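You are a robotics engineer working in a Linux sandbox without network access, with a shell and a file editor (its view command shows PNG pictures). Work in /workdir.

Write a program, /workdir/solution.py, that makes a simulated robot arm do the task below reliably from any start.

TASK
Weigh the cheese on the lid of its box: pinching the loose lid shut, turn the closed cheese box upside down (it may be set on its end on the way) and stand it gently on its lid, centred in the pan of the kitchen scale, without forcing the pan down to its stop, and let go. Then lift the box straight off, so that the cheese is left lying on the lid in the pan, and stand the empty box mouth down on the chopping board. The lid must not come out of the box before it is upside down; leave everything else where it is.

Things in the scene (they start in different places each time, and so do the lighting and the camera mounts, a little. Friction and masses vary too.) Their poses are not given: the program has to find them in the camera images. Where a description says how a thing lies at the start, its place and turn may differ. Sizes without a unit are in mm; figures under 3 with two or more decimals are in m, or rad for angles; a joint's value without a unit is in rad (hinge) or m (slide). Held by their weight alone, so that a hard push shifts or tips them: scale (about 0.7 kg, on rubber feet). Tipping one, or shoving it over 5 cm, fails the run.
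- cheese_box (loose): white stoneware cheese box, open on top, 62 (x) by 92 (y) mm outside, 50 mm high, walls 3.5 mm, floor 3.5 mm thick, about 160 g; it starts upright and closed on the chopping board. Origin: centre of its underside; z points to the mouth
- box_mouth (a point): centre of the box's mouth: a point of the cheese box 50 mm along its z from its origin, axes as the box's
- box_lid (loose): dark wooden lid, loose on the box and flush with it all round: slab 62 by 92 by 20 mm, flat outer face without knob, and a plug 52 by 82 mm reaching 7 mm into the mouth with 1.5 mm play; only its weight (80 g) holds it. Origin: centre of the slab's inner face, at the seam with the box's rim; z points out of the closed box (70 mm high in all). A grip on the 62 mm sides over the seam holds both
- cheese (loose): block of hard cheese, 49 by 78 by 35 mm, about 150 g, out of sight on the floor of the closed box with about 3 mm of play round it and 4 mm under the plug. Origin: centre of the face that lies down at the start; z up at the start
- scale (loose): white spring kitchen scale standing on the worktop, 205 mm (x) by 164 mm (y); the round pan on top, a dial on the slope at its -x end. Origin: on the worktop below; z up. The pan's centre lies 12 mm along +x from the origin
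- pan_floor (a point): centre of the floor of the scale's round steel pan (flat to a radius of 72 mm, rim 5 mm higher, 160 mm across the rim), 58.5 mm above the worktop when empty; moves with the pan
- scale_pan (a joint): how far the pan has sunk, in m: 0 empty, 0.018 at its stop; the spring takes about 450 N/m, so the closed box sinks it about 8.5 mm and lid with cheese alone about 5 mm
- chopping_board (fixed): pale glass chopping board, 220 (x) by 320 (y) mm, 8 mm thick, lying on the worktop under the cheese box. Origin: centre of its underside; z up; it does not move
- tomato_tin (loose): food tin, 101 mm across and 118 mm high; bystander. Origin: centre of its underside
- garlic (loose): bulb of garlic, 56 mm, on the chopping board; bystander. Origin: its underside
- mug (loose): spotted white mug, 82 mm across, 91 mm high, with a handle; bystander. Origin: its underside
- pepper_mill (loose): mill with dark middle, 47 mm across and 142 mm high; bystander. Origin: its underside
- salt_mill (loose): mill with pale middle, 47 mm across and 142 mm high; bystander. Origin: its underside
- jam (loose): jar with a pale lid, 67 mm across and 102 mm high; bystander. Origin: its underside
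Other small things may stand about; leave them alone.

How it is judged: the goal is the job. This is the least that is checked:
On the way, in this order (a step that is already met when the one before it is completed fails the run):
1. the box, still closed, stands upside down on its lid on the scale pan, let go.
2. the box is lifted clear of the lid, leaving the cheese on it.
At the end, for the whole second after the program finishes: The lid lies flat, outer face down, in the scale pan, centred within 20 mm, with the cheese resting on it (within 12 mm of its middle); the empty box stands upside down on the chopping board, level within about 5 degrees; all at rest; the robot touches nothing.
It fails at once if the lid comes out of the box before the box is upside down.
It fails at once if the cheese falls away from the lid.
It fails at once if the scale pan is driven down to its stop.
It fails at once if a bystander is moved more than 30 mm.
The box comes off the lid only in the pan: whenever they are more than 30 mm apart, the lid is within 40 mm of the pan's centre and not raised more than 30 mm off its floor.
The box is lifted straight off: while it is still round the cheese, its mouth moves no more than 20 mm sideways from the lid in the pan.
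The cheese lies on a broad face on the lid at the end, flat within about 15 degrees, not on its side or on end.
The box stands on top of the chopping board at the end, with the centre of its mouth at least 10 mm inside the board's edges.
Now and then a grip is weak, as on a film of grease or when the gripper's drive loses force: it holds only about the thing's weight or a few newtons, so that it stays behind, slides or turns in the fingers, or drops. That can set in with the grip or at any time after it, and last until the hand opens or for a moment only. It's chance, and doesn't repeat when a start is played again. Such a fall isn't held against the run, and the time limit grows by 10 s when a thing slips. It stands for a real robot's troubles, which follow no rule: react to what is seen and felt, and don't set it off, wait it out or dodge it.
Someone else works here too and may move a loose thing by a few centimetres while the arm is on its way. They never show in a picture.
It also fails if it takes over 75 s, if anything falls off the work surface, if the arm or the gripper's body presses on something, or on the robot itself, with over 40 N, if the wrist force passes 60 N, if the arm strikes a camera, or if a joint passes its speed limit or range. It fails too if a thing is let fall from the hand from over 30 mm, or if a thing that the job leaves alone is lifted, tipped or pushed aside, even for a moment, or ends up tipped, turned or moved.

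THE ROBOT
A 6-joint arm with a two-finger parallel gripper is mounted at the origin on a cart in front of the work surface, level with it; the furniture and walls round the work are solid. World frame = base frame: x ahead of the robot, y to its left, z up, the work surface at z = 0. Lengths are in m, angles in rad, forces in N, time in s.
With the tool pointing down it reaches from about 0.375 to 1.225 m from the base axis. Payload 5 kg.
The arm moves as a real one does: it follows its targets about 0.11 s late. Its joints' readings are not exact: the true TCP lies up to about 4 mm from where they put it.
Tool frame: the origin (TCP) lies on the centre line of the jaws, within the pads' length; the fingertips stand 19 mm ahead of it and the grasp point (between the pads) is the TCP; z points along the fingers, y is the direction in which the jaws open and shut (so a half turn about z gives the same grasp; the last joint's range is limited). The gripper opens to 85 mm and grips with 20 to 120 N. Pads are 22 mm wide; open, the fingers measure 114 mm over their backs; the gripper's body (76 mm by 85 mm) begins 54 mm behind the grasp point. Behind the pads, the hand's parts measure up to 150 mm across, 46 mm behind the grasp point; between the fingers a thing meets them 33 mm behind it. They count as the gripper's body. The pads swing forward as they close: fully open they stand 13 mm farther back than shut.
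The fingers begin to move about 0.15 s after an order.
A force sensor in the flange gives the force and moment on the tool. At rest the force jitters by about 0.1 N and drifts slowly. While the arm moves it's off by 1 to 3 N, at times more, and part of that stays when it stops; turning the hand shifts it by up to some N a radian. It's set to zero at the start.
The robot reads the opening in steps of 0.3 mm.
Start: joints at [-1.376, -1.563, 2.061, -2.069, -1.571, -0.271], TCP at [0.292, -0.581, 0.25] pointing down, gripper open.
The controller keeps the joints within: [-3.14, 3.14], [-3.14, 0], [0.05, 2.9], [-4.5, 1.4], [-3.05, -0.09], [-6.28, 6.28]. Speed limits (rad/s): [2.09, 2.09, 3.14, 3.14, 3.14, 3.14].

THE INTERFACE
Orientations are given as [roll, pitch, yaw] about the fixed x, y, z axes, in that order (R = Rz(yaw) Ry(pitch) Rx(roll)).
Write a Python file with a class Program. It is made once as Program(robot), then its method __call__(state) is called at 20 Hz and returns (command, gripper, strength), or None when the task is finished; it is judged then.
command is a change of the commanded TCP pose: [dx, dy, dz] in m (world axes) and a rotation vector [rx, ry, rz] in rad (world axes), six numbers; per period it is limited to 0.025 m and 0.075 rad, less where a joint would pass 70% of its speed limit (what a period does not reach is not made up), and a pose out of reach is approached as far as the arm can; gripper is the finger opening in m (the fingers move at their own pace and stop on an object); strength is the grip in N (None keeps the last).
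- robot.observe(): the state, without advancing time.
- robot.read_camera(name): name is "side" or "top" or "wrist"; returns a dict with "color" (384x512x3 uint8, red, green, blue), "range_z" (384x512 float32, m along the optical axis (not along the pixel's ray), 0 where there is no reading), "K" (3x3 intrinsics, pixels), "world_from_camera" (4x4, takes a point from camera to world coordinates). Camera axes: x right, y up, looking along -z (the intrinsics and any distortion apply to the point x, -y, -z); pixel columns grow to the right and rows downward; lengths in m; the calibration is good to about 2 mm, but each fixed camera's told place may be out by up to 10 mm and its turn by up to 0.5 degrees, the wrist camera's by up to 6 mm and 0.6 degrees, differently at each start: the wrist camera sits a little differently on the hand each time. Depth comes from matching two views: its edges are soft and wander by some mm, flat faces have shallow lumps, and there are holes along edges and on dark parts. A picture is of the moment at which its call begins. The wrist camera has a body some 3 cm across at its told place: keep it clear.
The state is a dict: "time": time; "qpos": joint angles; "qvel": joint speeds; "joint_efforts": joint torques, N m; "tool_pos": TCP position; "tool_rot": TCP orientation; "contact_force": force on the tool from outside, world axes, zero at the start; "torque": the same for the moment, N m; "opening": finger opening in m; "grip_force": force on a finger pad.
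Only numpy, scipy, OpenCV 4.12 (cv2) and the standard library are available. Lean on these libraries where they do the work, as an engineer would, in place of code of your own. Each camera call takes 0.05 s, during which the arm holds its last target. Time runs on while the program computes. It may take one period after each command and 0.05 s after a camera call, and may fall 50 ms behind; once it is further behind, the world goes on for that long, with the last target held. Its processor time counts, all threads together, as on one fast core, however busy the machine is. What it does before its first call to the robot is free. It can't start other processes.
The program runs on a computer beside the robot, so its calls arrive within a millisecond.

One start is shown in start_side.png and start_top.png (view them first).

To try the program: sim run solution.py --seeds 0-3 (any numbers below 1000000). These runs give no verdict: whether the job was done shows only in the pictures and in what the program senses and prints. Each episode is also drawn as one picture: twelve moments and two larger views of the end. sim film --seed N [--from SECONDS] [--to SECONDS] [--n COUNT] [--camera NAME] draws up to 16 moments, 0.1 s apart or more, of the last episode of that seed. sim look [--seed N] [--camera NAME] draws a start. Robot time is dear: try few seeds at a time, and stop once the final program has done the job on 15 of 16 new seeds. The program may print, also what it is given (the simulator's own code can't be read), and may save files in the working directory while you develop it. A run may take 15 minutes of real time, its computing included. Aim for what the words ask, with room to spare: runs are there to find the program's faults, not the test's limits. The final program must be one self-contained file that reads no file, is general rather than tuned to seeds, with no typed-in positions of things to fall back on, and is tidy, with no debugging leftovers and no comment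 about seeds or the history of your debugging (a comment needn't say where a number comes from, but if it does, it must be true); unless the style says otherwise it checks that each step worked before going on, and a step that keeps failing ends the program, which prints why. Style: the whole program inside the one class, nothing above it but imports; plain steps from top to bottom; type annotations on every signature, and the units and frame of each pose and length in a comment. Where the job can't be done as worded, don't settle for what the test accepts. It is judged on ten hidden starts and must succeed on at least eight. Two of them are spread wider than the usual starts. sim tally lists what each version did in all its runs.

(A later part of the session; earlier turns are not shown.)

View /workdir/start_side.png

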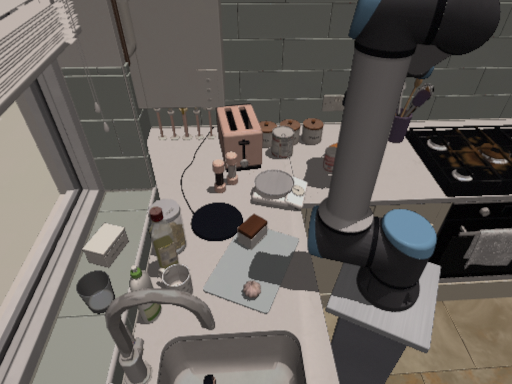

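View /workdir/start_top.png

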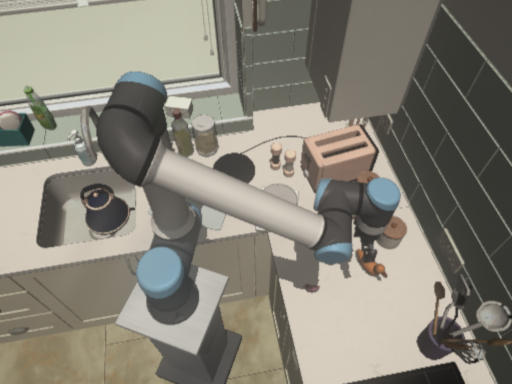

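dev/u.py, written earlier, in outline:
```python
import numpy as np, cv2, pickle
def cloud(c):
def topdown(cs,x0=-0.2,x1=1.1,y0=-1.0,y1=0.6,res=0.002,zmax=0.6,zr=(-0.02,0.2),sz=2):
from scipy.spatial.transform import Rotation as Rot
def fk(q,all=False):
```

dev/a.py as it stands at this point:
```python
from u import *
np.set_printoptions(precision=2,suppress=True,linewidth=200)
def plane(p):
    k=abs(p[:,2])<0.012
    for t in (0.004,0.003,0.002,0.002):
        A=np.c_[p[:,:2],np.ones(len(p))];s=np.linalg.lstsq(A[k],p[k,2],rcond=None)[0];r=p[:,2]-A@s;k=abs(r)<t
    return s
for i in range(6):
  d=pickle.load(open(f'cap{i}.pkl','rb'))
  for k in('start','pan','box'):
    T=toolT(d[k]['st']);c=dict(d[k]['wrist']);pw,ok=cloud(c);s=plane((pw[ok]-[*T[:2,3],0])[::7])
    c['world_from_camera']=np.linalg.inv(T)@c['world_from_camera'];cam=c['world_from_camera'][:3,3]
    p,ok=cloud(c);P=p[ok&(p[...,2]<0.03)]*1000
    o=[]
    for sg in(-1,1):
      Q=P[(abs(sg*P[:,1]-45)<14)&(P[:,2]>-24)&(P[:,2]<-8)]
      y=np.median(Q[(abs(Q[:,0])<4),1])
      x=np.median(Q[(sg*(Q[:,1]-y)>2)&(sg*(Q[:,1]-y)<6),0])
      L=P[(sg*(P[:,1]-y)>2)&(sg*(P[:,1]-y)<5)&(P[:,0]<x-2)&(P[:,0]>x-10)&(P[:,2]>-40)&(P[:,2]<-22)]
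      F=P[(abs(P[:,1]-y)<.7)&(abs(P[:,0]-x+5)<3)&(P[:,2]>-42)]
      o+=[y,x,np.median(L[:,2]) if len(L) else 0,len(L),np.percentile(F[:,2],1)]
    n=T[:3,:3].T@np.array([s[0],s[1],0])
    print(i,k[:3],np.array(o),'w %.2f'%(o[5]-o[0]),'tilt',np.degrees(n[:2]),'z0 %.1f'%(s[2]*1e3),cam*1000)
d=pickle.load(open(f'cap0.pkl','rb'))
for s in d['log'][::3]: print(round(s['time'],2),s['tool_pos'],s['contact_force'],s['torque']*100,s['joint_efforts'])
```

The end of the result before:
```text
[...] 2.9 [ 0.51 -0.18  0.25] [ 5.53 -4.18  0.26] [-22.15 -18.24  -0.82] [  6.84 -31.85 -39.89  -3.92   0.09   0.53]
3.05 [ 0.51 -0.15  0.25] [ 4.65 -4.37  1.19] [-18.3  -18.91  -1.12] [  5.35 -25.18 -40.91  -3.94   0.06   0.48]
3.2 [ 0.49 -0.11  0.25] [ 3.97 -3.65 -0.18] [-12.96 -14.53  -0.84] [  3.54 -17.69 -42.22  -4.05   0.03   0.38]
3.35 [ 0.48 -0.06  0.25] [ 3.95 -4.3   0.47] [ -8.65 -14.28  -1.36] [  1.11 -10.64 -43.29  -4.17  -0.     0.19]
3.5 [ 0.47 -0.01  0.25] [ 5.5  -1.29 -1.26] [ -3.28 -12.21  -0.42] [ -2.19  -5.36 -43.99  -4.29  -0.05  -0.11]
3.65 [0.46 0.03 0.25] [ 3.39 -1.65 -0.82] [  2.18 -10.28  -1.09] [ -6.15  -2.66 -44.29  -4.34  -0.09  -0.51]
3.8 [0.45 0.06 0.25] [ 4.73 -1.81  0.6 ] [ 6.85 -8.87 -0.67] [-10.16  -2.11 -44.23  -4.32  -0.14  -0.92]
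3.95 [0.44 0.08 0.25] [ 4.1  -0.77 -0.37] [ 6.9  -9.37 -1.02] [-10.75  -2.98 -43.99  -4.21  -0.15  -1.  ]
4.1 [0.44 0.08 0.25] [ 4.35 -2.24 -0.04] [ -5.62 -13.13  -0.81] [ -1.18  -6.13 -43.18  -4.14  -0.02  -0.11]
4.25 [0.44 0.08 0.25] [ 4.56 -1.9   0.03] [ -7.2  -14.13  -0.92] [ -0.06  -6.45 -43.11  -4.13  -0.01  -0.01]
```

```bash
cd /workdir; cat > solution.py <<'E'
from __future__ import annotations

from typing import Any, Callable, Generator

import cv2
import numpy as np
from scipy.optimize import least_squares
from scipy.spatial import cKDTree
from scipy.spatial.transform import Rotation


class Program:
    """Turns the cheese box onto its lid in the scale pan, then lifts the box off.

    The half turn is made as two quarter turns about the jaw axis, with the box stood on its
    end on the board in between, so that the hand always comes from above.

    Lengths are in m, angles in rad, forces in N and times in s. A pose is a 4x4 matrix.
    World frame: the robot's base, z up. Tool frame: z along the fingers, y along the jaws'
    travel, +x towards the wrist camera. Box frame: origin at the centre of the closed box,
    x across the 62 mm sides, +y towards the end that is gripped, +z towards the lid.
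    A box's `turns` counts quarter turns about its x: 0 upright, 1 on end, 2 upside down.
    Methods that move the arm are generators, which yield one command per period.
    """

    CLOSED = np.array([0.031, 0.046, 0.035])  # m, box frame: half sizes of box with lid
    LID = 0.020  # m, thickness of the lid's slab
    BOARD = 0.008  # m, thickness of the board
    PAN_FLOOR = 0.0585  # m above the worktop, pan empty
    PAN_RADIUS = 0.080  # m
    PAN_SINK = 0.0075  # m, how far the pan is lowered before the box is let go
    OPEN = 0.085  # m, finger opening
    GRIP, FIRM_GRIP = 60.0, 120.0  # N, as a rule and after a slip
    STANDOFF = 0.08  # m along the fingers, from a grasp back to where the box is looked at
    LOOK_HEIGHT = 0.25  # m, world z of the TCP for an overview
    SKIM = 0.007  # m between box and board during a turn
    TRIES = 4

    # Grasps as (y, z, angle): the TCP in the box frame (m), and the direction from it to the
    # wrist (rad from the box's +y towards its +z). The knuckles stay some 4 mm off the box.
    LID_SIDE_GRASPS = ((0.030, 0.012, 0.91), (0.031, 0.012, 1.05), (0.032, 0.012, 1.19))
    FLOOR_SIDE_GRASP = (0.031, 0.012, -0.52)
    LIFT_OFF_GRASP = (0.0, -0.015, -np.pi / 2)

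    # Spheres round fingers, camera, gripper and wrist: x, y, z, radius in m, tool frame.
    HAND = np.array([
        [0, 0.055, -0.045, 0.025], [0, -0.055, -0.045, 0.025], [0, 0, -0.09, 0.05],
        [0.066, 0.015, -0.123, 0.03], [0, 0, -0.15, 0.05], [0, 0, -0.21, 0.055],
        [0, 0, -0.28, 0.075]])

    def __init__(self, robot: Any) -> None:
        self.robot = robot
        self.state: dict[str, Any] = {}
        self.target = np.eye(4)  # commanded TCP pose, world frame
        self.opening, self.strength = self.OPEN, self.GRIP
        self.camera_shift = np.zeros(3)  # m, tool frame: true minus told wrist camera place
        self.heading = 0.0  # rad, world: the box yaw at which it tips from pan towards board
        self.pan = np.zeros(3)  # m, world: centre of the empty pan's floor
        self.board = np.zeros((4, 2), np.float32)  # m, world xy of the board's corners
        self.board_top = 0.0  # m, world z
        self.obstacles = np.zeros((0, 3))  # m, world: points on things to keep clear of
        self.half = self.CLOSED  # m, box frame: half sizes of what is being handled
        self.held = np.eye(4)  # pose of the gripped box, tool frame
        self.steps = self.run()

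    def __call__(self, state: dict[str, Any]) -> tuple[np.ndarray, float, float] | None:
        self.state = state
        try:
            return next(self.steps, None)
        except RuntimeError as reason:
            print(f"Stopped at {state['time']:.1f} s: {reason}")
            return None

    # ------------------------------------------------------------------ the job

    def run(self) -> Generator:
        """The job from start to end. Box poses are in the world frame."""
        self.target = self.tool_pose()
        self.calibrate_wrist_camera()
        box = yield from self.survey()

        for _ in range(2 * self.TRIES):
            if self.turns(box) == 0:
                box = yield from self.stand_on_end(box)
            elif not self.centred_in_pan(box):
                box = yield from self.stand_in_pan(box)
            else:
                break
        else:
            raise RuntimeError("the box could not be stood on its lid in the pan")

        for _ in range(self.TRIES):
            box = yield from self.lift_off(box)
            if self.empty_on_board(box):
                break
        else:
            raise RuntimeError("the empty box could not be stood on the board")

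        yield from self.check_cheese()
        print(f"Done at {self.state['time']:.1f} s")

    def survey(self) -> Generator:
        """Finds pan, board, box and obstacles. Returns the box pose (world)."""
        pan_places, box_places = self.search_fixed_cameras()
        away = box_places[0] - pan_places[0]
        self.heading = np.arctan2(away[1], away[0]) + np.pi / 2

        for place in pan_places:
            yield from self.look_down_at(place)
            points, _ = self.wrist_view()
            pan = self.find_pan(points, place)
            if pan is not None:
                self.pan = pan
                self.add_obstacles(points)
                break
        else:
            raise RuntimeError("the scale pan was not found")

        for place in box_places:
            yield from self.look_down_at(place - 0.03 * place / np.linalg.norm(place))
            points, colour = self.wrist_view()
            box = self.find_box(points, colour, place)
            if box is not None and self.turns(box) == 0:
                self.find_board(points, box)
                self.add_obstacles(points)
                far = np.linalg.norm(self.obstacles[:, :2] - box[:2, 3], axis=1) > 0.10
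                self.obstacles = self.obstacles[far]
                return box
        raise RuntimeError("the closed cheese box was not found")

    def stand_on_end(self, box: np.ndarray) -> Generator:
        """First quarter turn, low over the board. Returns the box pose (world) seen after."""
        grasp = self.roomiest([(g, [box @ self.grasp_pose(g)]) for g in self.LID_SIDE_GRASPS])
        box, gripped = yield from self.pick(box, grasp)
        if not gripped:
            return box
        spot = self.free_spot(box[:2, 3])
        goal = self.roomiest([
            (pose, [pose @ self.grasp_pose(g) for g in (grasp, self.FLOOR_SIDE_GRASP)])
            for pose in self.resting_poses(spot, self.board_top, 1)])

        yield from self.turn(goal)
        yield from self.set_down()
        return (yield from self.let_go_and_look())

    def stand_in_pan(self, box: np.ndarray) -> Generator:
        """Second quarter turn and the way to the pan. Returns the box pose (world) seen after."""
        box, gripped = yield from self.pick(box, self.FLOOR_SIDE_GRASP)
        if not gripped:
            return box
        goal = self.roomiest([(pose, [pose @ self.grasp_pose(self.FLOOR_SIDE_GRASP)])
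                              for pose in self.resting_poses(self.pan[:2], self.pan[2], 2)])

        over_board = self.resting_pose(box[:2, 3], self.underside(box), self.yaw(goal), 2)
        if ((yield from self.turn(over_board))
                and (yield from self.carry(self.raised(goal, 0.02)))):
            yield from self.lower_into_pan(goal)
        else:
            yield from self.set_down()
        return (yield from self.let_go_and_look())

    def lift_off(self, box: np.ndarray) -> Generator:
        """Takes the box off the cheese to the board. Returns its pose (world) seen after."""
        box, gripped = yield from self.pick(box, self.LIFT_OFF_GRASP)
        if not gripped:
            return box
        if self.half is self.CLOSED:
            self.half = self.CLOSED - [0, 0, self.LID / 2]
            self.held = self.held @ self.pose(np.eye(3), [0, 0, -self.LID / 2])
        goal = self.resting_pose(self.free_spot(self.pan[:2]), self.board_top, self.yaw(box), 2)

        if (yield from self.move_box(self.raised(self.box_pose(), 0.065), speed=0.06)):
            yield from self.carry(self.raised(goal, self.SKIM))
        yield from self.set_down()
        return (yield from self.let_go_and_look())

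    def check_cheese(self) -> Generator:
        """Looks at the pan to see that the cheese lies flat near its centre."""
        yield from self.look_down_at(self.pan[:2])
        points, _ = self.wrist_view()
        offset = points.reshape(-1, 3) - self.pan
        top = offset[(np.linalg.norm(offset[:, :2], axis=1) < self.PAN_RADIUS)
                     & (abs(offset[:, 2] - 0.057) < 0.007)]  # lid, plug and cheese, less the sink
        if len(top) < 500 or np.linalg.norm(top[:, :2].mean(axis=0)) > 0.02:
            raise RuntimeError("the cheese is not lying flat in the middle of the pan")

    def centred_in_pan(self, box: np.ndarray) -> bool:
        """Whether the box (pose, world) is upside down in the middle of the pan."""
        return self.turns(box) == 2 and np.linalg.norm(box[:2, 3] - self.pan[:2]) < 0.013

    def empty_on_board(self, box: np.ndarray) -> bool:
        """Whether the box (pose, world) stands level and mouth down, well inside the board."""
        return (self.half is not self.CLOSED and box[2, 2] < -np.cos(0.05)
                and abs(self.underside(box) - self.board_top) < 0.006
                and self.inside_board(box[:2, 3]) > 0.035)

    # ------------------------------------------------------------------ handling the box

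    def pick(self, box: np.ndarray, grasp: tuple[float, float, float]) -> Generator:
        """Grips the box (pose, world). Returns its pose as last seen and whether it is held."""
        for _ in range(self.TRIES):
            standoff = self.backed_off(box @ self.grasp_pose(grasp), self.STANDOFF)
            if self.near(self.target, standoff, 0.012, 0.12):
                break
            yield from self.move(standoff)
            seen = yield from self.look_for_box(box[:2, 3])
            if self.turns(seen) != self.turns(box):
                return seen, False
            box = seen
        else:
            raise RuntimeError("the box does not stay where it was seen")

        goal = box @ self.grasp_pose(grasp)
        yield from self.move(self.backed_off(goal, 0.045), settle=False)
        push = self.state["contact_force"].copy()
        yield from self.move(goal, speed=0.07, stop=lambda: self.pushed(push, 12.0))
        planned = np.linalg.inv(self.grasp_pose(grasp))
        seen = self.find_in_hand(planned)
        if seen is not None and self.near(seen, planned, 0.008, 0.1):
            if not self.near(seen, planned, 0.0015, 0.03):
                yield from self.move(self.target @ seen @ self.grasp_pose(grasp))
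            yield from self.fingers(0.0)
            seen = self.find_in_hand(planned)
            if seen is not None and self.near(seen, planned, 0.004, 0.07):
                self.held = seen
                return self.box_pose(), True
        print("The box is not between the fingers as planned; looking again")
        self.held = planned
        return (yield from self.let_go_and_look()), False

    def turn(self, goal: np.ndarray) -> Generator:
        """Turns the box until just above `goal` (pose, world), its lowest edge skimming the
        support. Returns whether the grip held."""
        if not (yield from self.move_box(self.raised(self.box_pose(), self.SKIM), speed=0.03)):
            return False
        start, end = self.box_pose(), self.raised(goal, self.SKIM)
        low, high = self.underside(start), self.underside(end)

        def path(share: float) -> np.ndarray:
            box = self.between(start, end, share)
            box = self.raised(box, low + share * (high - low) - self.underside(box))
            return box @ np.linalg.inv(self.held)

        return (yield from self.follow(path, self.duration(start, end, 0.1, 0.65), self.slipped))

    def carry(self, goal: np.ndarray) -> Generator:
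        """Takes the box up, across and down to `goal` (pose, world). Returns whether the grip
        held."""
        start = self.box_pose()
        height = max(self.underside(start), self.underside(goal))
        for box in (start, goal):
            if not (yield from self.move_box(self.raised(box, height - self.underside(box)),
                                             speed=0.2)):
                return False
        return (yield from self.move_box(goal, speed=0.12))

    def lower_into_pan(self, goal: np.ndarray) -> Generator:
        """Centres the box over the pan as seen now and lowers it until the spring bears it."""
        yield from self.settle()
        pan = self.find_pan(self.wrist_view()[0], self.pan[:2])
        if pan is None:
            raise RuntimeError("the pan is not under the box")
        self.pan = pan
        goal = self.resting_pose(pan[:2], pan[2], self.yaw(goal), 2)
        yield from self.move_box(self.raised(goal, 0.008), speed=0.06)
        yield from self.move_box(self.raised(goal, -self.PAN_SINK), speed=0.015)
        yield from self.settle()

    def set_down(self) -> Generator:
        """Lowers the box until it is felt to touch the board."""
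        yield from self.settle()
        seen = self.find_in_hand(self.held)
        if seen is None:
            return
        self.held = seen
        gap = self.underside(self.box_pose()) - self.board_top
        if gap > 0.004:
            yield from self.move(self.raised(self.target, 0.003 - gap), speed=0.05)
        free = self.state["contact_force"][2]
        for _ in range(20):
            yield self.command(self.raised(self.target, -0.0004))
            if self.state["contact_force"][2] - free > 2.0:
                break
        yield self.command(self.raised(self.target, self.state["tool_pos"][2] - self.target[2, 3]))

    def let_go_and_look(self) -> Generator:
        """Opens the hand and backs it off. Returns the box pose (world) as seen from there."""
        place = self.box_pose()[:2, 3]
        yield from self.fingers(self.OPEN)
        yield from self.move(self.backed_off(self.target, self.STANDOFF), speed=0.12)
        return (yield from self.look_for_box(place))

    def look_for_box(self, place: np.ndarray) -> Generator:
        """Returns the box pose (world), looking from higher up if it is not seen at `place`
        (m, world xy)."""
        for _ in range(self.TRIES):
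            box = self.find_box(*self.wrist_view(), place)
            if box is not None:
                return box
            yield from self.look_down_at(place)
        raise RuntimeError("the box is lost, or lies in a way that it cannot be gripped")

    def slipped(self) -> bool:
        """Whether the box has moved in the fingers; if so the grip is tightened."""
        seen = self.find_in_hand(self.held)
        if seen is not None and self.near(seen, self.held, 0.004, 0.07):
            return False
        print(f"The box slipped at {self.state['time']:.1f} s")
        self.strength = self.FIRM_GRIP
        return True

    def pushed(self, before: np.ndarray, limit: float) -> bool:
        """Whether the force on the tool differs from `before` (N, world) by over `limit` (N)."""
        return np.linalg.norm(self.state["contact_force"] - before) > limit

    # ------------------------------------------------------------------ motion

    def command(self, pose: np.ndarray) -> tuple[np.ndarray, float, float]:
        """One period's order towards the TCP `pose` (world), within the interface's limits."""
        shift, turn = self.difference(self.target, pose)
        share = 1 / max(1.0, np.linalg.norm(shift) / 0.024, np.linalg.norm(turn) / 0.072)
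        self.target = self.between(self.target, pose, share)
        return share * np.r_[shift, turn], self.opening, self.strength

    def follow(self, path: Callable[[float], np.ndarray], duration: float,
               stop: Callable[[], bool] | None = None) -> Generator:
        """Runs the TCP along path(0..1) (poses, world) in `duration` s, easing in and out.
        Returns False if `stop`, asked every other period, cut it short."""
        start, count = self.state["time"], 0
        while not self.near(self.target, path(1.0), 1e-6, 1e-5):
            phase = min(1.0, (self.robot.observe()["time"] + 0.05 - start) / duration)
            yield self.command(path(phase * phase * (3 - 2 * phase)))
            count += 1
            if stop is not None and count % 2 == 0 and stop():
                return False
        return True

    def move(self, goal: np.ndarray, speed: float = 0.25, settle: bool = True,
             stop: Callable[[], bool] | None = None) -> Generator:
        """Straight TCP move to `goal` (pose, world) at a mean `speed` (m/s). Returns whether
        it got there."""
        start = self.target
        done = yield from self.follow(lambda share: self.between(start, goal, share),
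                                      self.duration(start, goal, speed, 0.9), stop)
        if settle:
            yield from self.settle()
        return done

    def move_box(self, goal: np.ndarray, speed: float) -> Generator:
        """Moves the held box to `goal` (pose, world). Returns whether the grip held."""
        return (yield from self.move(goal @ np.linalg.inv(self.held), speed, False, self.slipped))

    def look_down_at(self, place: np.ndarray) -> Generator:
        """Brings the hand, pointing down, high above `place` (m, world xy)."""
        if self.target[2, 3] < self.LOOK_HEIGHT - 0.07:
            yield from self.move(self.raised(self.target, self.LOOK_HEIGHT - 0.06
                                             - self.target[2, 3]), settle=False)
        down = self.resting_pose(place, 0, self.heading, 2) @ self.grasp_pose(self.LIFT_OFF_GRASP)
        yield from self.move(self.pose(down[:3, :3], [*place, self.LOOK_HEIGHT]), speed=0.3)

    def settle(self) -> Generator:
        """Waits until the arm has caught up with its target."""
        for _ in range(12):
            yield self.command(self.target)
            if np.abs(self.state["qvel"]).max() < 0.006:
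                break
        if not self.near(self.tool_pose(), self.target, 0.003, 0.01):
            self.target = self.tool_pose()

    def fingers(self, opening: float) -> Generator:
        """Orders a finger `opening` (m) and waits until the fingers have stopped."""
        self.opening = opening
        readings = []
        while len(readings) < 40 and (len(readings) < 8 or np.ptp(readings[-3:]) > 0.0004):
            yield self.command(self.target)
            readings.append(self.state["opening"])

    # ------------------------------------------------------------------ choosing places

    def free_spot(self, wish: np.ndarray) -> np.ndarray:
        """A place (m, world xy) near `wish` that is well inside the board, clear of things and
        not too close to the robot's base."""
        low, high = self.board.min(axis=0), self.board.max(axis=0)
        grid = np.mgrid[low[0]:high[0]:0.01, low[1]:high[1]:0.01].reshape(2, -1).T
        inside = np.array([self.inside_board(place) for place in grid])
        room = cKDTree(self.obstacles[:, :2]).query(grid)[0]
        lack = (2 * np.maximum(0, 0.065 - inside) + np.maximum(0, 0.11 - room)
                + np.maximum(0, 0.44 - np.linalg.norm(grid, axis=1)))
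        return grid[np.argmin(10 * lack + np.linalg.norm(grid - wish, axis=1))]

    def inside_board(self, place: np.ndarray) -> float:
        """Distance (m) of `place` (m, world xy) from the board's edge, negative outside."""
        return cv2.pointPolygonTest(self.board, (float(place[0]), float(place[1])), True)

    def resting_poses(self, place: np.ndarray, level: float, turns: int) -> list[np.ndarray]:
        """Box poses (world) at `place` (m, xy) on `level` (m, z), the preferred yaw first."""
        return [self.resting_pose(place, level, self.heading + swing, turns)
                for swing in (0, -0.2, 0.2, -0.4, 0.4, -0.6, 0.6)]

    def roomiest(self, options: list[tuple[Any, list[np.ndarray]]]) -> Any:
        """Of (choice, TCP poses it needs, world), the first choice that leaves the hand enough
        room, or else the one that leaves most. The wrist must also stay out from the base."""
        tree = cKDTree(self.obstacles)
        rooms = []
        for _, poses in options:
            room = 0.025
            for pose in poses:
                centres = self.transform(pose, self.HAND[:, :3])
                room = min(room, (tree.query(centres)[0] - self.HAND[:, 3]).min(),
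                           np.linalg.norm(centres[-1, :2]) - 0.37)
            rooms.append(room)
        if max(rooms) < -0.01:
            raise RuntimeError("there is no room for the hand")
        return options[int(np.argmax(rooms))][0]

    # ------------------------------------------------------------------ seeing

    @staticmethod
    def cloud(picture: dict[str, Any], pose: np.ndarray, stride: int = 1) -> np.ndarray:
        """Rows x columns x 3 points (m; NaN without reading) in the frame that the camera
        `pose` is given in."""
        depth = picture["range_z"][::stride, ::stride]
        depth = np.where(depth > 0, depth, np.nan)
        k = picture["K"]
        x = (np.arange(depth.shape[1]) * stride - k[0, 2]) / k[0, 0]
        y = (np.arange(depth.shape[0]) * stride - k[1, 2]) / k[1, 1]
        return Program.transform(pose, np.dstack([x * depth, -y[:, None] * depth, -depth]))

    def wrist_picture(self, stride: int = 1) -> tuple[np.ndarray, np.ndarray, np.ndarray]:
        """Points (m, tool frame), their colours, and the TCP pose (world) at that moment."""
        tool = self.tool_pose()
        picture = self.robot.read_camera("wrist")
        mount = np.linalg.inv(tool) @ picture["world_from_camera"]
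        mount[:3, 3] += self.camera_shift
        return self.cloud(picture, mount, stride), picture["color"][::stride, ::stride], tool

    def wrist_view(self) -> tuple[np.ndarray, np.ndarray]:
        """Points (m, world) seen by the wrist camera, the hand left out, and their colours."""
        points, colour, tool = self.wrist_picture()
        hand = cv2.dilate((points[..., 2] < 0.016).astype(np.uint8), np.ones((7, 7)))
        points[hand > 0] = np.nan
        return self.transform(tool, points), colour

    def calibrate_wrist_camera(self) -> None:
        """Measures the wrist camera's true place from three faces of the open finger at -y:
        the pad's inner face, its side towards the camera, and the ledge at its root."""
        points = np.vstack([self.wrist_picture()[0].reshape(-1, 3) for _ in range(2)])
        x, y, z = points[(abs(points[:, 1] + 0.045) < 0.015) & (points[:, 2] < 0)].T  # m, tool
        pad = (z > -0.024) & (z < -0.008)
        face = self.commonest(y[pad], 0.001)
        behind = (y < face - 0.002) & (y > face - 0.005)
        side = self.commonest(x[pad & behind], 0.001)
        ledge = self.commonest(z[behind & (x < side - 0.002) & (x > side - 0.010)
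                                 & (abs(z + 0.032) < 0.009)], 0.002)
        shift = np.array([0.011 - side, -self.state["opening"] / 2 - face, -0.032 - ledge])
        self.camera_shift = np.clip(np.nan_to_num(shift), -0.008, 0.008)

    def search_fixed_cameras(self) -> tuple[list[np.ndarray], list[np.ndarray]]:
        """Likely places (m, world xy, best first) of the pan and of the box. Also notes the
        obstacles in view."""
        clouds, browns = [], []
        for name in ("side", "top"):
            picture = self.robot.read_camera(name)
            points = self.cloud(picture, picture["world_from_camera"])
            points[..., 2] = self.heights(points, 0.0, (0.0,), 0.02)
            reach = np.linalg.norm(points[..., :2], axis=2)
            by_hand = np.linalg.norm(points[..., :2] - self.target[:2, 3], axis=2) < 0.2
            arm = (reach < 0.3) | (points[..., 2] > np.where(by_hand, 0.2, 0.36))
            points[arm | (reach > 1.0)] = np.nan
            self.add_obstacles(points)
            keep = np.isfinite(points[..., 2])
            clouds.append(points[keep])
            browns.append(self.brownness(picture["color"][keep]) > 0.15)
        points, brown = np.vstack(clouds), np.concatenate(browns)
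        pan = abs(points[:, 2] - self.PAN_FLOOR - 0.002) < 0.011
        lid = brown & (abs(points[:, 2] - self.BOARD - 2 * self.CLOSED[2]) < 0.012)
        return ([place for place, _ in self.discs(points, pan & ~brown, 0.075, 0.09, 0.008)],
                [place for place, _ in self.discs(points, lid, 0.033, 0.06, 0.008)])

    def add_obstacles(self, points: np.ndarray) -> None:
        """Keeps those of a picture's points (m, world) that lie on things standing up."""
        jump = np.maximum(*(np.linalg.norm(np.gradient(points, axis=a), axis=2) for a in (0, 1)))
        solid = cv2.erode((jump < 0.012).astype(np.uint8), np.ones((2, 2))) > 0
        found = points[solid & (points[..., 2] > 0.035)]
        self.obstacles = np.vstack([self.obstacles, found[::1 + len(found) // 8000]])

    def find_pan(self, points: np.ndarray, place: np.ndarray) -> np.ndarray | None:
        """Centre of the pan's floor (m, world) among wrist points near `place` (m, world xy)."""
        points = points[(np.linalg.norm(points[..., :2] - place, axis=2) < 0.17)
                        & (points[..., 2] < self.PAN_FLOOR + 0.012)]
        floor = self.commonest(points[points[:, 2] > self.PAN_FLOOR - 0.008, 2], 0.002)
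        if np.isnan(floor):
            return None
        centre, score = self.discs(points, points[:, 2] > floor - 0.004,
                                   self.PAN_RADIUS, self.PAN_RADIUS, 0.002)[0]
        return np.r_[centre, floor] if score > 0.3 else None

    def find_board(self, points: np.ndarray, box: np.ndarray) -> None:
        """Notes the outline and level of the board that the box (pose, world) stands on."""
        self.board_top = self.underside(box)
        height = self.heights(points, self.board_top - self.BOARD, (0.0, self.BOARD), 0.004)
        mask = (abs(height - self.BOARD) < 0.003).astype(np.uint8)
        mask = cv2.morphologyEx(mask, cv2.MORPH_CLOSE, np.ones((3, 3)))
        mask = cv2.morphologyEx(mask, cv2.MORPH_OPEN, np.ones((9, 9)))
        _, labels = cv2.connectedComponents(mask)
        beside = labels[(mask > 0) & (np.linalg.norm(points[..., :2] - box[:2, 3], axis=2) < 0.1)]
        if len(beside) < 500:
            raise RuntimeError("the chopping board was not found")
        top = points[(labels == np.bincount(beside).argmax()) & (abs(height - self.BOARD) < 0.003)]
        self.board = cv2.boxPoints(cv2.minAreaRect(top[:, :2].astype(np.float32)))

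    def find_box(self, points: np.ndarray, colour: np.ndarray,
                 place: np.ndarray) -> np.ndarray | None:
        """Pose (world) of the box from its top face, the one nearest to `place` (m, world xy)."""
        points, colour = points[::2, ::2], colour[::2, ::2]
        valid = np.isfinite(points[..., 2])
        weight = cv2.blur(valid.astype(float), (5, 5))
        smooth = cv2.blur(np.nan_to_num(points), (5, 5)) / np.maximum(weight, 1e-6)[..., None]
        normal = np.cross(np.gradient(smooth, axis=0), np.gradient(smooth, axis=1))
        facing_up = abs(normal[..., 2]) > 0.85 * np.linalg.norm(normal, axis=2)
        mask = facing_up & (weight > 0.5) & (smooth[..., 2] > 0.035)
        count, labels, stats, _ = cv2.connectedComponentsWithStats(mask.astype(np.uint8),
                                                                   connectivity=4)
        found = []
        for label in range(1, count):
            if stats[label, cv2.CC_STAT_AREA] > 200:
                patch = (labels == label).astype(np.uint8)
                around = (cv2.dilate(patch, np.ones((11, 11))) > 0) & valid
                box = self.fit_top_face(points[(patch > 0) & valid], points[around], colour[around])
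                if box is not None:
                    found.append(box)
        return min(found, key=lambda box: np.linalg.norm(box[:2, 3] - place), default=None)

    def fit_top_face(self, core: np.ndarray, points: np.ndarray,
                     colour: np.ndarray) -> np.ndarray | None:
        """Box pose (world) if the flat patch `core`, grown into `points` (m, world), has the
        size of a broad face or of an end of the box."""
        for _ in range(2):
            middle = core.mean(axis=0)
            axes = np.linalg.eigh(np.cov(core.T))[1]
            flat = abs((points - middle) @ axes[:, 0]) < 0.002
            if flat.sum() < 200:
                return None
            core = points[flat]
        up = axes[:, 0] * np.sign(axes[2, 0])
        angle = np.radians(cv2.minAreaRect(((core - middle) @ axes[:, 1:]).astype(np.float32))[2])
        first = axes[:, 1:] @ [np.cos(angle), np.sin(angle)]
        sides = np.array([first, np.cross(up, first)])
        low, high = np.percentile((core - middle) @ sides.T, (1, 99), axis=0)
        middle = middle + (low + high) / 2 @ sides
        width, length = np.sort(high - low)
        along = sides[np.argmax(high - low)]
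        if abs(width - 0.060) > 0.007 or not 0.063 < length < 0.098:
            return None

        brown = self.brownness(colour[flat]) > 0.15
        if length < 0.080:
            if not 0.1 < brown.mean() < 0.5:
                return None
            to_lid = (core[brown].mean(axis=0) - core[~brown].mean(axis=0)) @ sides.T
            along = sides[np.argmax(abs(to_lid))] * np.sign(to_lid[np.argmax(abs(to_lid))])
            y, z, depth = up, along, self.half[1]
        else:
            z = up if brown.mean() > 0.5 else -up
            x_wish = np.array([np.cos(self.heading), np.sin(self.heading), 0])
            y, depth = along * np.sign(np.cross(along, z) @ x_wish), self.half[2]
        box = self.pose(np.column_stack([np.cross(y, z), y, z]), middle - depth * up)
        if up[2] > np.cos(0.035):
            box = self.resting_pose(middle[:2], middle[2] - 2 * depth, self.yaw(box),
                                    self.turns(box))
        return box

    def find_in_hand(self, guess: np.ndarray) -> np.ndarray | None:
        """Pose (tool frame) of the box between the fingers, fitted in the plane of the pads
        starting from `guess`; None if it is not there."""
        points = self.wrist_picture(stride=5)[0].reshape(-1, 3)
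        points = points[(abs(points[:, 1]) < 0.022) & (points[:, 2] > -0.045)]
        local = self.transform(np.linalg.inv(guess), points)[:, 1:]  # m, box frame y and z
        local = local[(abs(local) < self.half[1:] + 0.02).all(axis=1)]
        if len(local) < 100:
            return None

        def distances(move: np.ndarray) -> np.ndarray:
            cos, sin = np.cos(move[2]), np.sin(move[2])
            turned = (local - move[:2]) @ np.array([[cos, -sin], [sin, cos]])
            return np.r_[(abs(turned) - self.half[1:]).max(axis=1), 0.3 * move[:2]]

        fit = least_squares(distances, np.zeros(3), loss="cauchy", f_scale=0.001,
                            x_scale=[0.001, 0.001, 0.02], max_nfev=15, ftol=1e-3)
        if (abs(fit.fun) < 0.0015).sum() < max(100, len(local) / 2):
            return None
        return guess @ self.pose(Rotation.from_euler("x", fit.x[2]).as_matrix(), [0, *fit.x[:2]])

    @staticmethod
    def discs(points: np.ndarray, match: np.ndarray, radius: float, outer: float,
              cell: float) -> list[tuple[np.ndarray, float]]:
        """The three best centres (m, world xy) and scores for a disc of `radius` filled with
        matching points and free of them from `outer` outwards; `cell` is the grid size (m)."""
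        origin = points[:, :2].min(axis=0)
        index = ((points[:, :2] - origin) / cell).astype(int)
        votes = np.zeros(index.max(axis=0) + 1, np.float32)
        np.add.at(votes, tuple(index.T), np.where(match, 1.0, -1.0))
        span = int((outer + 0.02) / cell)
        distance = cell * np.hypot(*np.mgrid[-span:span + 1, -span:span + 1])
        disc, ring = distance < radius, (distance >= outer) & (distance <= span * cell)
        kernel = (1.0 * disc - ring) / (disc.sum() + ring.sum())
        score = cv2.filter2D(np.sign(votes), -1, kernel, borderType=cv2.BORDER_CONSTANT)
        best = []
        for _ in range(3):
            _, peak, _, (column, row) = cv2.minMaxLoc(score)
            best.append((origin + cell * np.array([row + 0.5, column + 0.5]), peak))
            cv2.circle(score, (column, row), span, -1.0, -1)
        return best

    @staticmethod
    def heights(points: np.ndarray, worktop: float, levels: tuple[float, ...],
                tolerance: float) -> np.ndarray:
        """Heights (m) of points (m, world) over the worktop, a plane near z = `worktop` that is
        fitted to flat things lying at `levels` (m) above it."""
        sample = points[::4, ::4].reshape(-1, 3)
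        sample = sample[np.isfinite(sample[:, 2])]
        terms = np.c_[sample[:, :2], np.ones(len(sample))]
        plane = np.array([0, 0, worktop])
        for limit in np.linspace(tolerance, tolerance / 3, 6):
            errors = (sample[:, 2] - terms @ plane)[:, None] - levels
            error = errors[np.arange(len(errors)), abs(errors).argmin(axis=1)]
            near = abs(error) < limit
            plane = plane + np.linalg.lstsq(terms[near], error[near], rcond=None)[0]
        return points[..., 2] - points[..., :2] @ plane[:2] - plane[2]

    @staticmethod
    def commonest(values: np.ndarray, width: float) -> float:
        """Middle of the densest run of `values` that is `width` wide; NaN if there are few."""
        if len(values) < 10:
            return np.nan
        values = np.sort(values)
        ends = np.searchsorted(values, values + width)
        start = np.argmax(ends - np.arange(len(values)))
        return float(np.median(values[start:ends[start]]))

    @staticmethod
    def brownness(colour: np.ndarray) -> np.ndarray:
        """Excess of red over blue as a share of the brightness, which shadows barely change."""
        colour = colour.astype(float)
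        return (colour[..., 0] - colour[..., 2]) / (colour.sum(axis=-1) + 10)

    # ------------------------------------------------------------------ geometry

    def tool_pose(self) -> np.ndarray:
        """Measured TCP pose (world)."""
        state = self.robot.observe()
        return self.pose(Rotation.from_euler("xyz", state["tool_rot"]).as_matrix(),
                         state["tool_pos"])

    def box_pose(self) -> np.ndarray:
        """Pose (world) of the held box at the arm's target."""
        return self.target @ self.held

    def grasp_pose(self, grasp: tuple[float, float, float]) -> np.ndarray:
        """TCP pose in the box frame."""
        y, z, angle = grasp
        cos, sin = np.cos(angle), np.sin(angle)
        return self.pose(np.array([[0, 1, 0], [sin, 0, -cos], [-cos, 0, -sin]]),
                         [0, y, z + self.CLOSED[2] - self.half[2]])

    def resting_pose(self, place: np.ndarray, level: float, yaw: float, turns: int) -> np.ndarray:
        """Pose (world) of the box standing at `place` (m, world xy) on `level` (m, world z)."""
        box = self.pose(Rotation.from_euler("xz", [turns * np.pi / 2, yaw]).as_matrix(),
                        [*place, 0])
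        return self.raised(box, level - self.underside(box))

    def underside(self, box: np.ndarray) -> float:
        """World z (m) of the lowest corner of the box (pose, world)."""
        return box[2, 3] - abs(box[2, :3]) @ self.half

    @staticmethod
    def turns(box: np.ndarray) -> int:
        """Nearest count of quarter turns from upright of the box (pose, world)."""
        return round(abs(np.arctan2(box[2, 1], box[2, 2])) / (np.pi / 2))

    @staticmethod
    def yaw(box: np.ndarray) -> float:
        """Direction (rad, world) of the x axis of the box (pose, world)."""
        return np.arctan2(box[1, 0], box[0, 0])

    @staticmethod
    def pose(rotation: np.ndarray, position: Any) -> np.ndarray:
        """Pose from a rotation matrix and a position (m) given in the same frame."""
        pose = np.eye(4)
        pose[:3, :3], pose[:3, 3] = rotation, position
        return pose

    @staticmethod
    def transform(pose: np.ndarray, points: np.ndarray) -> np.ndarray:
        """Points (m) taken from the frame that `pose` describes to the one it is given in."""
        return points @ pose[:3, :3].T + pose[:3, 3]

    def raised(self, pose: np.ndarray, height: float) -> np.ndarray:
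        """The pose (world) moved up by `height` (m)."""
        return self.pose(np.eye(3), [0, 0, height]) @ pose

    def backed_off(self, tool: np.ndarray, distance: float) -> np.ndarray:
        """The TCP pose (world) moved back along the fingers by `distance` (m)."""
        return tool @ self.pose(np.eye(3), [0, 0, -distance])

    @staticmethod
    def difference(start: np.ndarray, end: np.ndarray) -> tuple[np.ndarray, np.ndarray]:
        """Shift (m) and rotation vector (rad) between two poses, in the frame of both."""
        turn = Rotation.from_matrix(end[:3, :3] @ start[:3, :3].T).as_rotvec()
        return end[:3, 3] - start[:3, 3], turn

    def between(self, start: np.ndarray, end: np.ndarray, share: float) -> np.ndarray:
        """The pose at `share` of the straight way between two poses in one frame."""
        shift, turn = self.difference(start, end)
        return self.pose(Rotation.from_rotvec(share * turn).as_matrix() @ start[:3, :3],
                         start[:3, 3] + share * shift)

    def near(self, first: np.ndarray, second: np.ndarray, length: float, angle: float) -> bool:
        """Whether two poses in one frame are within `length` (m) and `angle` (rad)."""
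        shift, turn = self.difference(first, second)
        return np.linalg.norm(shift) < length and np.linalg.norm(turn) < angle

    def duration(self, start: np.ndarray, end: np.ndarray, speed: float, spin: float) -> float:
        """Time (s) between two poses at a mean `speed` (m/s) and `spin` (rad/s)."""
        shift, turn = self.difference(start, end)
        length = np.linalg.norm(shift)
        return max(0.2, length / speed, np.sqrt(6 * length / 1.5), np.linalg.norm(turn) / spin)
E
cat > dev/off.py <<'E'
import sys,time; sys.path.insert(0,'/workdir')
from u import *
from solution import Program
np.set_printoptions(precision=4,suppress=True,linewidth=200)
class Fake:
    def observe(s): return s.d['st']
    def read_camera(s,n): return s.d[n]
for i in range(6):
    d=pickle.load(open(f'cap{i}.pkl','rb'));r=Fake();P=Program(r);r.d=d['start'];P.state=r.observe();P.target=P.tool_pose()
    t=time.process_time();P.calibrate_wrist_camera();t1=time.process_time();pp,bp=P.search_fixed_cameras();t2=time.process_time()
    P.heading=np.pi
    r.d=d['pan'];pts,_=P.wrist_view();pan=P.find_pan(pts,pp[0]);t3=time.process_time()
    r.d=d['box'];pts2,c=P.wrist_view();box=P.find_box(pts2,c,bp[0]);t4=time.process_time();P.find_board(pts2,box);t5=time.process_time()
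    print(i,'shift',P.camera_shift*1e3,'pan',pp[0],pan,'box',bp[0],box[:3,3],np.degrees(P.yaw(box)),P.turns(box),'board',np.linalg.norm(np.diff(P.board[:3],axis=0),axis=1),P.board.mean(0),P.board_top,np.diff([t,t1,t2,t3,t4,t5]))
    rr=np.linalg.norm(pts[...,:2]-pan[:2],axis=2)
    print('   profile',[ (a,round(1e3*np.percentile(pts[...,2][(rr>a/1e3)&(rr<a/1e3+.002)],85),1)) for a in range(70,96,2)])
E
cd dev; python3 off.py 2>&1 | sed 's/np.float64//g'
```

```text
0 shift [ 3.1136 -2.4941  1.1654] pan [ 0.5296 -0.2277] [ 0.5263 -0.2176  0.0583] box [0.4816 0.0763] [0.4813 0.0707 0.0425] -175.00974981758762 0 board [0.2224 0.322 ] [0.4144 0.1155] 0.007510955604078787 [0.0186 0.0898 0.0192 0.0117 0.0124]
   profile [(70, (59.2)), (72, (59.3)), (74, (60.5)), (76, (61.3)), (78, (60.7)), (80, (57.7)), (82, (52.9)), (84, (48.1)), (86, (45.3)), (88, (43.7)), (90, (42.6)), (92, (41.6)), (94, (41.5))]
1 shift [-0.8336 -0.8249  2.1193] pan [ 0.5043 -0.2178] [ 0.4871 -0.1791  0.0594] box [0.4323 0.0382] [0.4275 0.0379 0.043 ] 166.5634951713574 0 board [0.3193 0.2206] [0.3922 0.1133] 0.008029049422717982 [0.016  0.0863 0.0204 0.0099 0.0104]
   profile [(70, (60.3)), (72, (61.0)), (74, (62.1)), (76, (61.9)), (78, (61.2)), (80, (57.9)), (82, (51.2)), (84, (46.3)), (86, (44.7)), (88, (43.1)), (90, (42.0)), (92, (41.8)), (94, (40.9))]
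2 shift [2.2754 3.5988 0.1419] pan [ 0.4974 -0.3154] [ 0.4987 -0.2951  0.0585] box [0.4654 0.0526] [0.4588 0.0681 0.0431] -179.34749001273397 0 board [0.3215 0.2237] [0.4102 0.1418] 0.008107565847191009 [0.0132 0.0897 0.0174 0.0093 0.0109]
   profile [(70, (59.3)), (72, (59.6)), (74, (60.9)), (76, (61.8)), (78, (60.7)), (80, (56.4)), (82, (51.0)), (84, (46.6)), (86, (44.7)), (88, (44.2)), (90, (44.1)), (92, (43.7)), (94, (43.0))]
3 shift [ 4.5377 -0.9021 -2.6136] pan [ 0.5047 -0.1878] [ 0.4878 -0.1888  0.0578] box [0.4727 0.0682] [0.4534 0.0581 0.0415] 158.07756590432516 0 board [0.2227 0.3249] [0.3958 0.1167] 0.006510602750937594 [0.0169 0.0827 0.0172 0.0099 0.0109]
   profile [(70, (58.6)), (72, (58.8)), (74, (59.6)), (76, (60.8)), (78, (60.7)), (80, (58.1)), (82, (54.0)), (84, (48.8)), (86, (45.5)), (88, (43.7)), (90, (42.1)), (92, (41.7)), (94, (41.1))]
4 shift [-1.1873 -0.566  -5.5977] pan [ 0.5864 -0.2342] [ 0.5755 -0.2194  0.0587] box [0.5064 0.0458] [0.4932 0.0463 0.0426] 168.15279552793618 0 board [0.2209 0.3213] [0.4234 0.1195] 0.00764697022716887 [0.0132 0.0847 0.0183 0.0106 0.0121]
   profile [(70, (59.5)), (72, (59.9)), (74, (61.0)), (76, (61.5)), (78, (60.9)), (80, (57.7)), (82, (51.4)), (84, (46.2)), (86, (45.6)), (88, (44.2)), (90, (44.0)), (92, (43.7)), (94, (43.5))]
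5 shift [-4.456  -1.41   -4.5335] pan [ 0.5028 -0.3634] [ 0.494  -0.3502  0.0573] box [0.4628 0.0526] [0.4486 0.0542 0.0419] 160.42011901321263 0 board [0.2274 0.3149] [0.4208 0.1313] 0.00687538088283865 [0.0104 0.0872 0.0167 0.0092 0.0101]
   profile [(70, (58.2)), (72, (58.3)), (74, (59.7)), (76, (60.2)), (78, (59.3)), (80, (52.5)), (82, (45.8)), (84, (42.8)), (86, (42.2)), (88, (41.5)), (90, (40.9)), (92, (40.1)), (94, (39.5))]
```

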